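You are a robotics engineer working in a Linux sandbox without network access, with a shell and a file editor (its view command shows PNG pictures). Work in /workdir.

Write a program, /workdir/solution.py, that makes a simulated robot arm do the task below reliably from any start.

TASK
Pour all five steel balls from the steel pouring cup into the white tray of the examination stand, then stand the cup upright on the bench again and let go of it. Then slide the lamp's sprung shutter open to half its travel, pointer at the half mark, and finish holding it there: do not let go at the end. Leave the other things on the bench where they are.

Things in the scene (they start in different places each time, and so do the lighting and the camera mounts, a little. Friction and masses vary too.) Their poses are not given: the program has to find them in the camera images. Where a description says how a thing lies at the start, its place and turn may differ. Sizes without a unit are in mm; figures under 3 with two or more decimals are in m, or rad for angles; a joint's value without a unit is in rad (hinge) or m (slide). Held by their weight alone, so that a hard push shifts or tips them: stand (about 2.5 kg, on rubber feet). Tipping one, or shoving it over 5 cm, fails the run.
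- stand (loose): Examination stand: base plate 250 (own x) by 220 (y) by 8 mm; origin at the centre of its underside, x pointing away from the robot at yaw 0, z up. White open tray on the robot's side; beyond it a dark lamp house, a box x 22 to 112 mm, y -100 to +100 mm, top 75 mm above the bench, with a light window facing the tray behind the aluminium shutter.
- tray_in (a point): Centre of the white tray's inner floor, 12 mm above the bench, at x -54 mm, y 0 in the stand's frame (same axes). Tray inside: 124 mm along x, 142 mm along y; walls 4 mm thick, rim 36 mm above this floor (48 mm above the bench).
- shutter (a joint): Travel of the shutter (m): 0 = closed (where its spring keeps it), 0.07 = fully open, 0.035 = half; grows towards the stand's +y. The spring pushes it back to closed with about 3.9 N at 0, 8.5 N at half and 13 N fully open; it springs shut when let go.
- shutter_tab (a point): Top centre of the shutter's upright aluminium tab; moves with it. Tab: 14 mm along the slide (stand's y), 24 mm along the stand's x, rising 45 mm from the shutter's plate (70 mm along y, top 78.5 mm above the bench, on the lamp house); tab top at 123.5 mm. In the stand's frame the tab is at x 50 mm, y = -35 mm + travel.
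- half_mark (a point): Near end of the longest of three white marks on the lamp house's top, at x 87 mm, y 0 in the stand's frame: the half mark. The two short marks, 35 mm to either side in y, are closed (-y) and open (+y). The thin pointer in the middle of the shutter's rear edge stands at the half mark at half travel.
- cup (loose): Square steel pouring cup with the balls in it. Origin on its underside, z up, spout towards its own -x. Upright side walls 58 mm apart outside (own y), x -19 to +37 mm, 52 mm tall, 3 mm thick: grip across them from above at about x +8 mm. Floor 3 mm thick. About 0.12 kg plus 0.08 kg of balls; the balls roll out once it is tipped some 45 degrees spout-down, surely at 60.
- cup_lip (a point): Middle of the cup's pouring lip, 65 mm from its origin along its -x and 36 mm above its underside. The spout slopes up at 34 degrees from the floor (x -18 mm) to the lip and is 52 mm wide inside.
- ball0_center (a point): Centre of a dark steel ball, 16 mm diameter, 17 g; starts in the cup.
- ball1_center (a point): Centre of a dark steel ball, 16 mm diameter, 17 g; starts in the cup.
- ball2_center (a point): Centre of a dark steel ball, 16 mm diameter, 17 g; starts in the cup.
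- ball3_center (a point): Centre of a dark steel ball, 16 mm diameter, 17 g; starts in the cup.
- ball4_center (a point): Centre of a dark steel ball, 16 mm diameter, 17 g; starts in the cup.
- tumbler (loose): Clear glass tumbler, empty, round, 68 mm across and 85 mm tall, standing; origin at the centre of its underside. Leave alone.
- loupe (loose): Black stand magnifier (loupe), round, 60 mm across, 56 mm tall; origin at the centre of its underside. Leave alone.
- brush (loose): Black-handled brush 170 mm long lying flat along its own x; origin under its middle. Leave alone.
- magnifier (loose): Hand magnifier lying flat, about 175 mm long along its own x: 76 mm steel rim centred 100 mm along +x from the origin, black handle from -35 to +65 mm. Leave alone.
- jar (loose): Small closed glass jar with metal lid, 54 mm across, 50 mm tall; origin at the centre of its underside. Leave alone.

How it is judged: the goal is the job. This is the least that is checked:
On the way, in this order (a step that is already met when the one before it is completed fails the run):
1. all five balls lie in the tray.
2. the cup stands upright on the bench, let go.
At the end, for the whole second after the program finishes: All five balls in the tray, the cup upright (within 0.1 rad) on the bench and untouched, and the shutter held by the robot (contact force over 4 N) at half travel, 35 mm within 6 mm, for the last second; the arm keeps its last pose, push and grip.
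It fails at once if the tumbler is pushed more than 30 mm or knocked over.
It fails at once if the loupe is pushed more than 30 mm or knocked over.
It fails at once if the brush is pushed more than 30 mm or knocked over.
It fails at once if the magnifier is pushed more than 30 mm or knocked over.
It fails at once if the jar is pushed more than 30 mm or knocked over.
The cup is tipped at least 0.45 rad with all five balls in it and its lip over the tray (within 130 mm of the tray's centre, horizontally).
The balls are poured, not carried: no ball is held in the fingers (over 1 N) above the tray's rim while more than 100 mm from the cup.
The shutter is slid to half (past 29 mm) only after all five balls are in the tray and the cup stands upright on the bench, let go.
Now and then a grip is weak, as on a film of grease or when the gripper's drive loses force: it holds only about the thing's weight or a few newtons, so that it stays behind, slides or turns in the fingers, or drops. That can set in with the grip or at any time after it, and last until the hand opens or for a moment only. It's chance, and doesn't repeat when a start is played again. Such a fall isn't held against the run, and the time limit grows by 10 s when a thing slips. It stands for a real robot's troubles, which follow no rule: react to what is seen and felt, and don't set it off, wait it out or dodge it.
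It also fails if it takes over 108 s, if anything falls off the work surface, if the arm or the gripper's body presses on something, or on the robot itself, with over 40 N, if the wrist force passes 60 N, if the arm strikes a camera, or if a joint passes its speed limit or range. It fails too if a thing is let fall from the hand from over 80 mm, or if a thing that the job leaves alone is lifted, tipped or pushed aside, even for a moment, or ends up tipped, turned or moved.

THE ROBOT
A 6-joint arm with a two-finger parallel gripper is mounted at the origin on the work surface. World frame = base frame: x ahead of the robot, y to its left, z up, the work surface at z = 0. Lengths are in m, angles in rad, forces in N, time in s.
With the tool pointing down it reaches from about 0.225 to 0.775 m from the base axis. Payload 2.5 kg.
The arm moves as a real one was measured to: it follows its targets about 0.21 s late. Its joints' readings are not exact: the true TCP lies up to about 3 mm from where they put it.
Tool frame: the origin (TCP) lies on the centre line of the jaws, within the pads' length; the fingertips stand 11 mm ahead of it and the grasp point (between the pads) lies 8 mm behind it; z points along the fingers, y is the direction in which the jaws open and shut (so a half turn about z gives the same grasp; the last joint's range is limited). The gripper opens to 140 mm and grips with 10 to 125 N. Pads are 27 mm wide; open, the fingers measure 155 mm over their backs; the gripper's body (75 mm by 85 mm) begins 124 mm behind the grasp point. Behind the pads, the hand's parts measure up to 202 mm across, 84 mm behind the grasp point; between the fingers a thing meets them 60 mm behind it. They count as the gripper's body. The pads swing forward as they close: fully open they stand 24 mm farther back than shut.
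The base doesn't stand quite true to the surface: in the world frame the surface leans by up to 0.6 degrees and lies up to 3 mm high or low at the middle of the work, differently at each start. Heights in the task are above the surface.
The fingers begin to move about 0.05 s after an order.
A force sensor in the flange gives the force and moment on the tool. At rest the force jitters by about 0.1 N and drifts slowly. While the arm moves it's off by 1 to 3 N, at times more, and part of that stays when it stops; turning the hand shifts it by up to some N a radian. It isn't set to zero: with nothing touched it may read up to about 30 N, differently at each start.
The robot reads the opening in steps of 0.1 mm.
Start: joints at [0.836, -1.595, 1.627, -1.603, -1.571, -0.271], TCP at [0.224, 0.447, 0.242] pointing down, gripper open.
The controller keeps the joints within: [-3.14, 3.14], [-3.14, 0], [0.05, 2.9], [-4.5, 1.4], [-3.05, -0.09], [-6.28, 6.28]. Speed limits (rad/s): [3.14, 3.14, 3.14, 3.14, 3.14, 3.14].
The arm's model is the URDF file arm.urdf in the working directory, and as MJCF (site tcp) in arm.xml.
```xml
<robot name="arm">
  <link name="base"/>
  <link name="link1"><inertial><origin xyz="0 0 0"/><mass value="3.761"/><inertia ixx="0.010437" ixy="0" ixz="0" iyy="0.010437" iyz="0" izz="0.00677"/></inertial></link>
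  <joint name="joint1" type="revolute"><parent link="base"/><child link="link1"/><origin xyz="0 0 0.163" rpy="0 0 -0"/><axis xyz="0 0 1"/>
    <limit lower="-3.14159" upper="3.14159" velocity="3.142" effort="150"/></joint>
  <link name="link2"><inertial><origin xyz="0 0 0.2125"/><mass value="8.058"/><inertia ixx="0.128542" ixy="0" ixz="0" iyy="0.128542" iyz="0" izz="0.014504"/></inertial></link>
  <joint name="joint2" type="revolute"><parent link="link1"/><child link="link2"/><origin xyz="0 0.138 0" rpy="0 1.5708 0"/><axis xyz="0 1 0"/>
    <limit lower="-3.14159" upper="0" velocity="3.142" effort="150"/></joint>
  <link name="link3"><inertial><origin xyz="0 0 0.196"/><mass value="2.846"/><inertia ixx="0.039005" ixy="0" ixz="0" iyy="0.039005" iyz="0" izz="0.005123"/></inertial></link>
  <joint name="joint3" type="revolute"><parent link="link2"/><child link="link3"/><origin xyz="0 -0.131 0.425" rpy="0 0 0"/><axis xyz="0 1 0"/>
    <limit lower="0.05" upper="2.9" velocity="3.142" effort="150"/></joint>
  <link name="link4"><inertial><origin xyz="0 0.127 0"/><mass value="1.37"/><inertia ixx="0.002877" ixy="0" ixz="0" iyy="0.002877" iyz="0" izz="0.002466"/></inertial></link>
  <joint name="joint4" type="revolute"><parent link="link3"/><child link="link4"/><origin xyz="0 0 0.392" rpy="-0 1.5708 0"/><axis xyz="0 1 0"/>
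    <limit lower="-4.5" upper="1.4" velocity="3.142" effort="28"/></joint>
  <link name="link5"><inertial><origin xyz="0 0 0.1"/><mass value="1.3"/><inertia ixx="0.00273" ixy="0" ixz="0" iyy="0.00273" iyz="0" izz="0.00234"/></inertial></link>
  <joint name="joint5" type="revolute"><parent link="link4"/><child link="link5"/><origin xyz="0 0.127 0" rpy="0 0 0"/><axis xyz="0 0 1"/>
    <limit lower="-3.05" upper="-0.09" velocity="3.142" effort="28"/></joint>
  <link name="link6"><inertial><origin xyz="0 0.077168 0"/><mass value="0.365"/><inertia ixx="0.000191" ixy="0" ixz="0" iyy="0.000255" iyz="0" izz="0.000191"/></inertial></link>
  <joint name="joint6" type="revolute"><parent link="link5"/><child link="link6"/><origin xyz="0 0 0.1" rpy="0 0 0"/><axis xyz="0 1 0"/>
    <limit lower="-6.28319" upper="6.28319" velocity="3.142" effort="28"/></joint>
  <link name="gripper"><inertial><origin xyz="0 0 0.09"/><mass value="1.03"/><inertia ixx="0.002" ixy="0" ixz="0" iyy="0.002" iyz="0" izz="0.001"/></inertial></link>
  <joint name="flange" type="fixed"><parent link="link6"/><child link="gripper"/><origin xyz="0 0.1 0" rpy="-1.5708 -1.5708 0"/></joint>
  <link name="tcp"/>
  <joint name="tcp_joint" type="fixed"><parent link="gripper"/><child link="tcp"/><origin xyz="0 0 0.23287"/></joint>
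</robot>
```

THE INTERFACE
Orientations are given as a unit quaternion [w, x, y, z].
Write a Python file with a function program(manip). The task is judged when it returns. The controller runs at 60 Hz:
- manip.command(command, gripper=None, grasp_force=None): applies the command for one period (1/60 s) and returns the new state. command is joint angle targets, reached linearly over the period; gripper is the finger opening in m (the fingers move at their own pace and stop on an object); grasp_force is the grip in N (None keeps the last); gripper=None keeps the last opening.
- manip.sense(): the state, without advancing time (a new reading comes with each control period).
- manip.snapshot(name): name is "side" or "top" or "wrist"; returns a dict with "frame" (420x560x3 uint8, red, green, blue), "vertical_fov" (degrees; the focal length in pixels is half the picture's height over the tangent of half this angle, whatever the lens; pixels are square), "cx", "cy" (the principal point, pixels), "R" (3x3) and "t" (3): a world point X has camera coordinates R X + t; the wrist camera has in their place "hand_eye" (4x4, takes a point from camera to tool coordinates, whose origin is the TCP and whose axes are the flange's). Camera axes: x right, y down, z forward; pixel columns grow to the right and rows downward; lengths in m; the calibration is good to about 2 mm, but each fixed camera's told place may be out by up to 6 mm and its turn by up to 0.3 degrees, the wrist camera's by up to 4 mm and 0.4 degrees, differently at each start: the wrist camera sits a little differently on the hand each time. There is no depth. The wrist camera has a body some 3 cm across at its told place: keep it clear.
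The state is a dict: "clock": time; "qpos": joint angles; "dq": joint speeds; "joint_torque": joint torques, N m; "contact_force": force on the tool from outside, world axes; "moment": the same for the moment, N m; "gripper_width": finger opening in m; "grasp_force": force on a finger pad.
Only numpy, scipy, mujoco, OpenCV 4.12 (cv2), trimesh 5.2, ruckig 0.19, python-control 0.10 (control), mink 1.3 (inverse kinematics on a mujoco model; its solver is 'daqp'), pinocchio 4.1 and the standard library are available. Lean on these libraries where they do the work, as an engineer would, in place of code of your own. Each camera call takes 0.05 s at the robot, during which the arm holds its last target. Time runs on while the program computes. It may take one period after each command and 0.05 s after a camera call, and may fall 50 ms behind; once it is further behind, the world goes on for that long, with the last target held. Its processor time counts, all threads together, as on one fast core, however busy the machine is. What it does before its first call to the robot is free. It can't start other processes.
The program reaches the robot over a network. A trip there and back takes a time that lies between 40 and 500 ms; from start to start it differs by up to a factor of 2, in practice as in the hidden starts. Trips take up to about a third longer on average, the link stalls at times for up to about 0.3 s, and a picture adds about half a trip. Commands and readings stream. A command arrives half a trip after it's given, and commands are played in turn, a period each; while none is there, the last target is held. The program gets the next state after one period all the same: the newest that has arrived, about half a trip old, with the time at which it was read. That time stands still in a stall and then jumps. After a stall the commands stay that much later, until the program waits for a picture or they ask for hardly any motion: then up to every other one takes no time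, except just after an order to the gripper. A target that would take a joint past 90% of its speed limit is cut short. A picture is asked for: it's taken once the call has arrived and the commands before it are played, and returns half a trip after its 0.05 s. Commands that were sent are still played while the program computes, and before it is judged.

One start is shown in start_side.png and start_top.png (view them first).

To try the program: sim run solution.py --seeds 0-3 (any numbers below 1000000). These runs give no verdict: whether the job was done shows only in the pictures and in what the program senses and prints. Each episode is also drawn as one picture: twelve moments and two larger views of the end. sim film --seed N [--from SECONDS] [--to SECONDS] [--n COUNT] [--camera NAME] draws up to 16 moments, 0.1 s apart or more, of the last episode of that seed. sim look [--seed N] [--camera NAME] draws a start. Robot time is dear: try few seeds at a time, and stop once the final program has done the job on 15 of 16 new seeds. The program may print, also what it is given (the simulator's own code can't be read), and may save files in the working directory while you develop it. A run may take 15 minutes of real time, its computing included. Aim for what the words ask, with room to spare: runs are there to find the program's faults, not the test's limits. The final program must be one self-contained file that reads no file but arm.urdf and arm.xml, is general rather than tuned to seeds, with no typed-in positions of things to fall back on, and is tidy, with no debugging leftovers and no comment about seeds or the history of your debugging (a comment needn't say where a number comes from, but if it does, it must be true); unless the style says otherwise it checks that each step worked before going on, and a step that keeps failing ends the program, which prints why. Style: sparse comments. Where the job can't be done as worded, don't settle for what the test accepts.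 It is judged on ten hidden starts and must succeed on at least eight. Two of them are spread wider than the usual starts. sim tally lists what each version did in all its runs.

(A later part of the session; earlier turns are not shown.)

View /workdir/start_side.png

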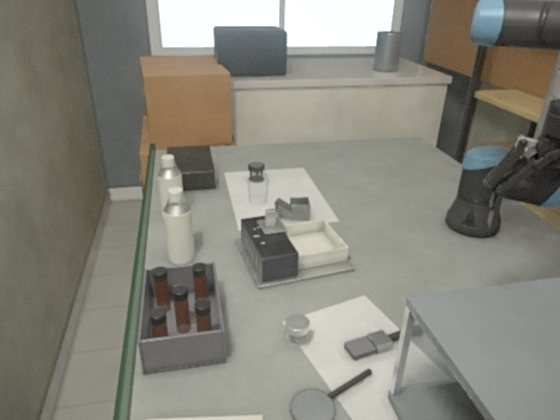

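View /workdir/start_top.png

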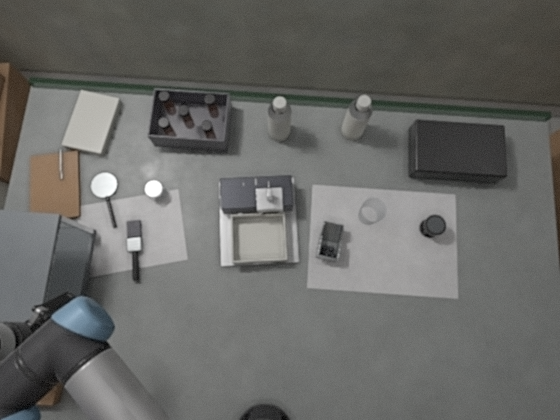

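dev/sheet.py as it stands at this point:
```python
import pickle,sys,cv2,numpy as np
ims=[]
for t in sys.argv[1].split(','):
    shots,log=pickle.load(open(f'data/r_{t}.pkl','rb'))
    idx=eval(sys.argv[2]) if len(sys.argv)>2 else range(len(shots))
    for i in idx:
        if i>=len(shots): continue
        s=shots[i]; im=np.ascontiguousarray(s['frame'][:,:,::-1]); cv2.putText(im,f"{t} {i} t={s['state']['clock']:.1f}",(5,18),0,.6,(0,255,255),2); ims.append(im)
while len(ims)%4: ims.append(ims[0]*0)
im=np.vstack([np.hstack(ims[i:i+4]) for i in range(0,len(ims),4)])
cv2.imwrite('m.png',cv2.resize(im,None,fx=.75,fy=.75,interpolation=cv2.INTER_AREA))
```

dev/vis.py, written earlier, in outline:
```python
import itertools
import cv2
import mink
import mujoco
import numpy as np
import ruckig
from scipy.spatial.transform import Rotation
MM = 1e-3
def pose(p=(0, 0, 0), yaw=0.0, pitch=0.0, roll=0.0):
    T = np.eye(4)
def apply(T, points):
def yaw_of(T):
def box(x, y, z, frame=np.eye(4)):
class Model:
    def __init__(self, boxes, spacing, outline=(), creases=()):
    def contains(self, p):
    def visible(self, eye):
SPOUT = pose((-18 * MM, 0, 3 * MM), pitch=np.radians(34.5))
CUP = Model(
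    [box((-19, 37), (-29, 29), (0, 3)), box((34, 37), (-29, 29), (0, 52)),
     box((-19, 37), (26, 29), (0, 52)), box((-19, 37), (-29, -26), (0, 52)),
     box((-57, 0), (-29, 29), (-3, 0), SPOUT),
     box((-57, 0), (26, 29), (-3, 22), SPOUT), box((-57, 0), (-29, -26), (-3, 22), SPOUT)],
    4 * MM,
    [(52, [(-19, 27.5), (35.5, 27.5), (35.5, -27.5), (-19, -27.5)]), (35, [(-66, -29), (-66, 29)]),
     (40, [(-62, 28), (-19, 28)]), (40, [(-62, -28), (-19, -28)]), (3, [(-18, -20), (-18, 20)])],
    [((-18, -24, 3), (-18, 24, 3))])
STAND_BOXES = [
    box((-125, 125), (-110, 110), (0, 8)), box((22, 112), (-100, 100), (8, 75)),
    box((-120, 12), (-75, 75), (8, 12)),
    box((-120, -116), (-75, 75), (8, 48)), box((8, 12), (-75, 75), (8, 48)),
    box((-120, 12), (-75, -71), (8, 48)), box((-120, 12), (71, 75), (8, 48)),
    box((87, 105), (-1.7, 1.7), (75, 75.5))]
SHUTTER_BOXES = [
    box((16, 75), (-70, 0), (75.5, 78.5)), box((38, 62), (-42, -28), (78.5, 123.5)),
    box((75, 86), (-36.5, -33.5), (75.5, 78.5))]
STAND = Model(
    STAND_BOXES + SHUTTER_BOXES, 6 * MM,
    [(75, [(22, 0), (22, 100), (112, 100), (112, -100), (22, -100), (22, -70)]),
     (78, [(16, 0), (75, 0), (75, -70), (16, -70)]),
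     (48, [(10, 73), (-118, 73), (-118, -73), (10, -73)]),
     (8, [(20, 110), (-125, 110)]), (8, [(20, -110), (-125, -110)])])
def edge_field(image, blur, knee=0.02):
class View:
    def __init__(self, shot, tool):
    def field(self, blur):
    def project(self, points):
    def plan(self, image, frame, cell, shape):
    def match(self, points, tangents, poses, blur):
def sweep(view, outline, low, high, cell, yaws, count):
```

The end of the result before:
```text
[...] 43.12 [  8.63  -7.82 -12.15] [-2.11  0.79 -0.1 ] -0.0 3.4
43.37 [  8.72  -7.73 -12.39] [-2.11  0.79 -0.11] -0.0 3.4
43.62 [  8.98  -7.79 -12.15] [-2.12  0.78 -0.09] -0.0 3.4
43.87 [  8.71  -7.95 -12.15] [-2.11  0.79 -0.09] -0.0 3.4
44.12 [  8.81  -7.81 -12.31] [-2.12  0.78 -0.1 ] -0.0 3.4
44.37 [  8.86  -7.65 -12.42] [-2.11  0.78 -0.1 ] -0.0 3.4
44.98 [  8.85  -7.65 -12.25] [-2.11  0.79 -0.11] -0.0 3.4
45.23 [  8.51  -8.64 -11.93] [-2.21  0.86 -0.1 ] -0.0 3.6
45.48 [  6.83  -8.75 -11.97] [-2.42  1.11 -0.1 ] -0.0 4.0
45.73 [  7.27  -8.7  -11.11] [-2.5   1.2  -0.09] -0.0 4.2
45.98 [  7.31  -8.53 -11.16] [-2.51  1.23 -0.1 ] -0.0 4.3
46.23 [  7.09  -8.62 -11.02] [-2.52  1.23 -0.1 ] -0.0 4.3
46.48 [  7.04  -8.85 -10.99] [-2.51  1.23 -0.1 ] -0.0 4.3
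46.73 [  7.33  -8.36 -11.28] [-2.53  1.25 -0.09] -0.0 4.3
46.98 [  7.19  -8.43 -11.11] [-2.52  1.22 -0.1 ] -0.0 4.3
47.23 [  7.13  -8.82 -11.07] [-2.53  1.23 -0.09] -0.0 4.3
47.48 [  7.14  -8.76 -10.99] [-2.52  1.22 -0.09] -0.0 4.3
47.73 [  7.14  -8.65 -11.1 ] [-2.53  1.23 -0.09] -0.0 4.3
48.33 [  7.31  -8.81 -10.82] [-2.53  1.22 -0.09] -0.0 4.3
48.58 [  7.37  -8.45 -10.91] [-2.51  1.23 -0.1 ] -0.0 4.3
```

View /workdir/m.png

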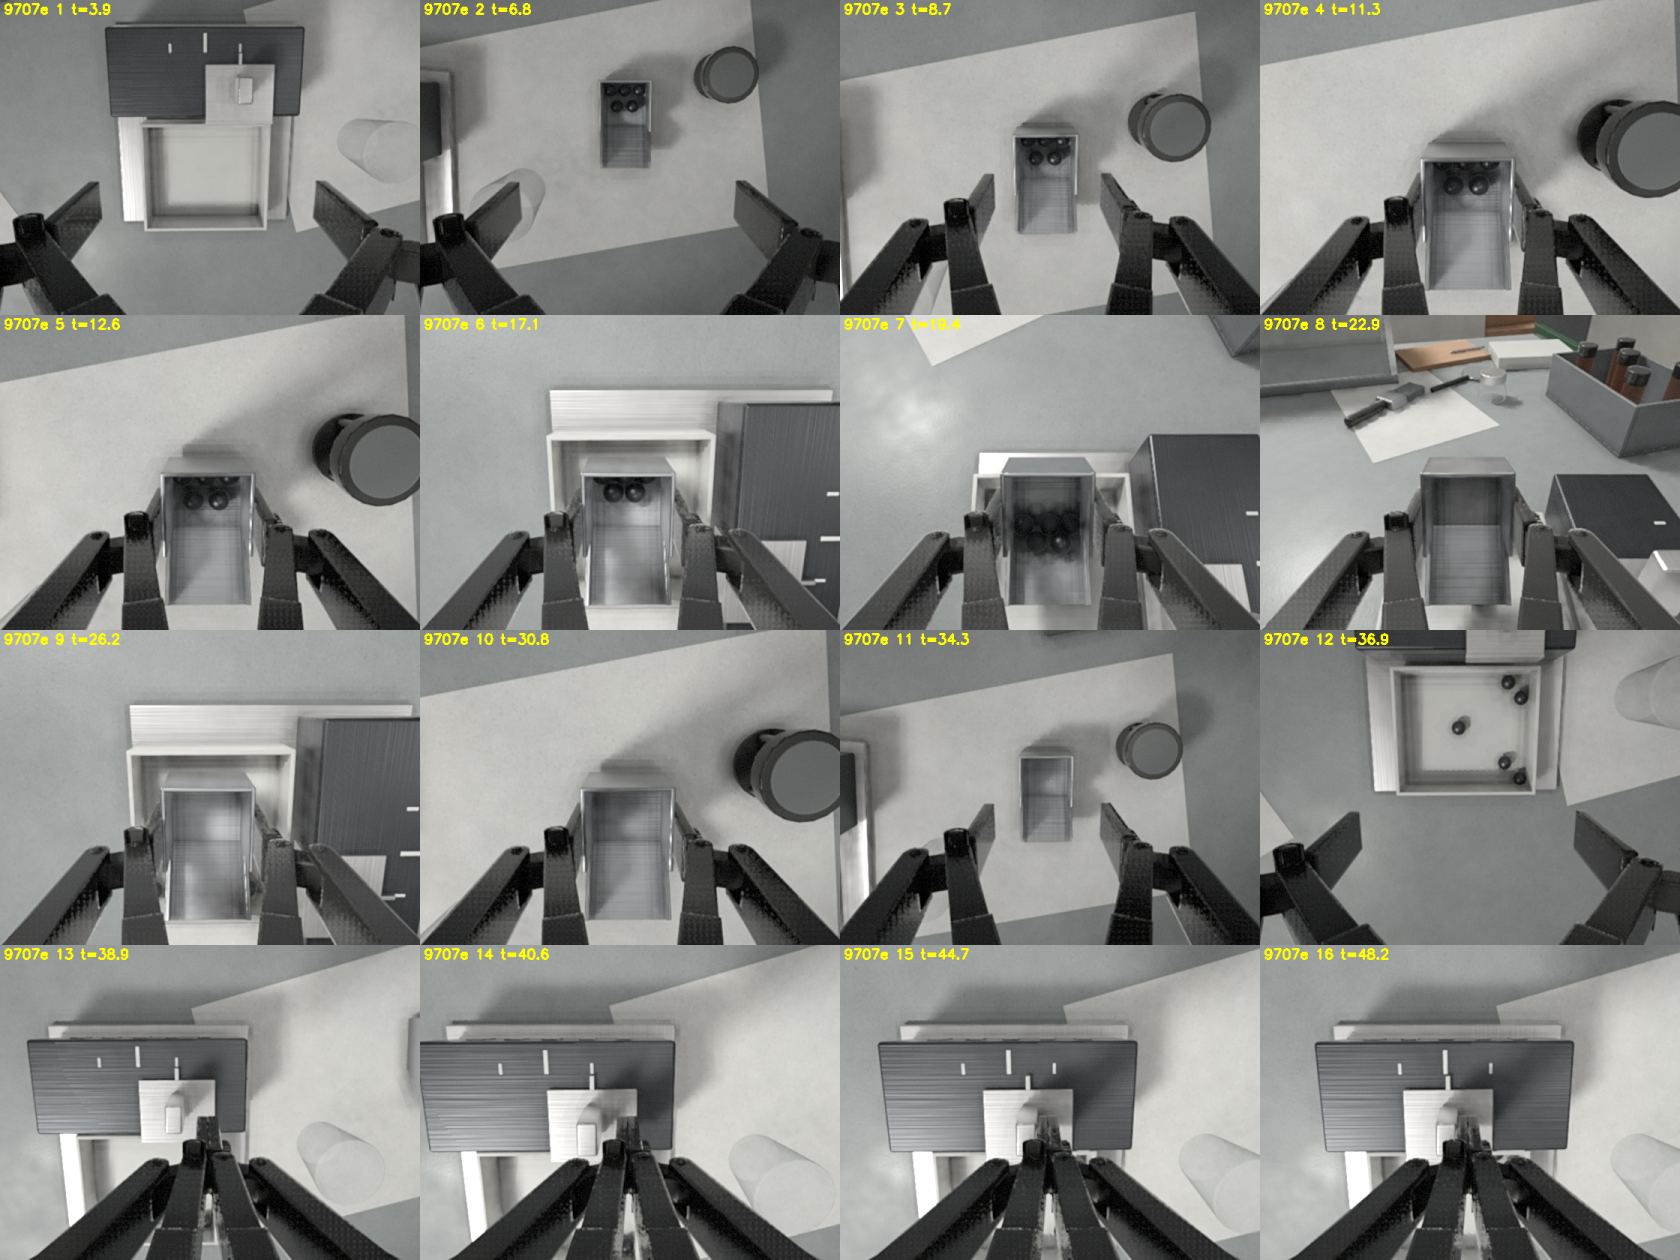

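```bash
cd /workdir; python dev/sheet.py 23d0e,26de4,3f0dd '(8,12,13,16)'; cat > dev/drop.py <<'E'
import sys; sys.path.insert(0,'dev')
from vis import *
from collections import Counter
def g(b,extra=''):
    T,h=b; q=Rotation.from_matrix(T[:3,:3]).as_quat(scalar_first=True)
    return f'<geom type="box" pos="{" ".join(map(str,T[:3,3]))}" quat="{" ".join(map(str,q))}" size="{" ".join(map(str,h))}" {extra}/>'
xml=f'''<mujoco><option timestep="0.001" cone="elliptic"/><default><geom solref="0.005 1" friction="0.45 0.002 0.0001"/></default><worldbody><geom type="plane" size="1 1 1"/>
{"".join(g(b) for b in STAND.boxes)}<body><freejoint/>{"".join(g(b,'density="2500"') for b in CUP.boxes)}</body>
{'<body><freejoint/><geom type="sphere" size="0.008" mass="0.017" condim="6"/></body>'*5}</worldbody></mujoco>'''
m=mujoco.MjModel.from_xml_string(xml); d=mujoco.MjData(m); print(m.body_mass[1],m.body_ipos[1])
rng=np.random.default_rng(0)
def drop(T,where,v=(0,0,0)):
    mujoco.mj_resetData(m,d)
    d.qpos[:3]=T[:3,3]; d.qpos[3:7]=Rotation.from_matrix(T[:3,:3]).as_quat(scalar_first=True)
    d.qvel[:3]=v; d.qvel[3:6]=rng.normal(0,1,3)*[.4,2,.3]
    for i,p in enumerate([(0,-17),(0,0),(0,17),(15,-8.5),(15,8.5)]):
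        if where=='cup': P=apply(T,np.array([p[0]-14 if T[2,0]>.1 else 25-p[0],p[1],11.5 if p[0] or T[2,0]<.1 else 12])*MM); d.qvel[6+6*i:9+6*i]=v
        else: P=np.array([-54+(i-2)*22+rng.uniform(-2,2),rng.choice([-62,rng.uniform(-62,40)]),20.1])*MM
        d.qpos[7+7*i:10+7*i]=P
    mujoco.mj_step(m,d,1500)
    R=d.xmat[1].reshape(3,3); y,p,r=Rotation.from_matrix(R).as_euler('ZYX')
    B=d.xpos[2:]; L=(B-d.xpos[1])@R
    ok=((np.abs(B[:,0]+.054)<.062)&(np.abs(B[:,1])<.071))|((np.abs(L[:,0]+.012)<.05)&(np.abs(L[:,1])<.026)&(L[:,2]>0)&(L[:,2]<.05))
    return ('' if ok.all() else 'LOST ')+(f'p{round(p*5)/5:.1f}' if abs(r)<.6 else 'rolled')
LIP=np.array([-65,0,36])*MM
def at(t,y,z):
    T=pose(yaw=np.pi/2,pitch=-t); T[:3,3]=np.array([-54,y,z])*MM-T[:3,:3]@LIP+rng.normal(0,.002,3); return T
for t,y,z,w in [(0,-45,96,'cup'),(0,-50,96,'cup'),(0,-50,96,'t'),(.3,-45,78,'cup'),(.55,-30,58,'cup'),(.55,-45,58,'cup'),(.55,-45,58,'t'),(.8,-25,50,'cup'),(.8,-40,50,'cup'),(1.15,-15,42,'t'),(1.15,-30,42,'t'),(1.15,-40,42,'t'),(1.15,-30,32,'t')]:
    print(t,y,z,w,dict(Counter(drop(at(t,y,z),w) for _ in range(24))))
for h in (.02,.06,.1):
    print(h,dict(Counter(drop(pose((0,-.4,h),rng.uniform(0,6.3),rng.normal(0,.15)),'cup',(0,-.25,0)) for _ in range(30))))
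for h in (.06,.1):
    print('rim',h,dict(Counter(drop(pose((-.054,rng.uniform(-.14,0),h),np.pi/2,rng.normal(0,.1)),'cup',(0,.1,0)) for _ in range(30))))
E
python dev/drop.py
```

View /workdir/m.png

```text
0.13682999999999995 [-0.00296837  0.          0.0203234 ]
0 -45 96 cup {'p0.0': 24}
0 -50 96 cup {'p0.0': 24}
0 -50 96 t {'p-0.6': 3, 'p0.4': 1, 'p0.2': 3, 'p0.0': 12, 'p-0.2': 2, 'p-0.4': 3}
0.3 -45 78 cup {'p0.0': 24}
0.55 -30 58 cup {'p-0.6': 24}
0.55 -45 58 cup {'p0.0': 24}
0.55 -45 58 t {'p0.0': 20, 'p0.2': 1, 'p-0.4': 2, 'p-0.6': 1}
0.8 -25 50 cup {'p-0.6': 21, 'p-0.8': 3}
0.8 -40 50 cup {'p0.0': 22, 'p-0.6': 2}
1.15 -15 42 t {'p-0.6': 11, 'p0.0': 9, 'p-0.4': 3, 'p-0.8': 1}
1.15 -30 42 t {'p0.0': 17, 'p0.2': 2, 'p-0.6': 3, 'p-0.4': 2}
1.15 -40 42 t {'p0.0': 18, 'p-0.6': 3, 'p-0.4': 2, 'rolled': 1}
1.15 -30 32 t {'p-0.6': 7, 'p0.0': 16, 'p0.2': 1}
0.02 {'p0.0': 30}
0.06 {'p0.0': 30}
0.1 {'p0.0': 27, 'LOST p0.0': 1, 'LOST p-0.6': 2}
rim 0.06 {'p0.4': 4, 'LOST p-0.8': 5, 'rolled': 4, 'p0.0': 4, 'LOST p-0.2': 3, 'p0.2': 6, 'p-0.6': 2, 'LOST p-0.4': 2}
rim 0.1 {'p0.2': 5, 'LOST p-0.8': 9, 'p0.0': 5, 'rolled': 5, 'p0.4': 3, 'LOST p-0.4': 1, 'LOST p-0.2': 2}
```

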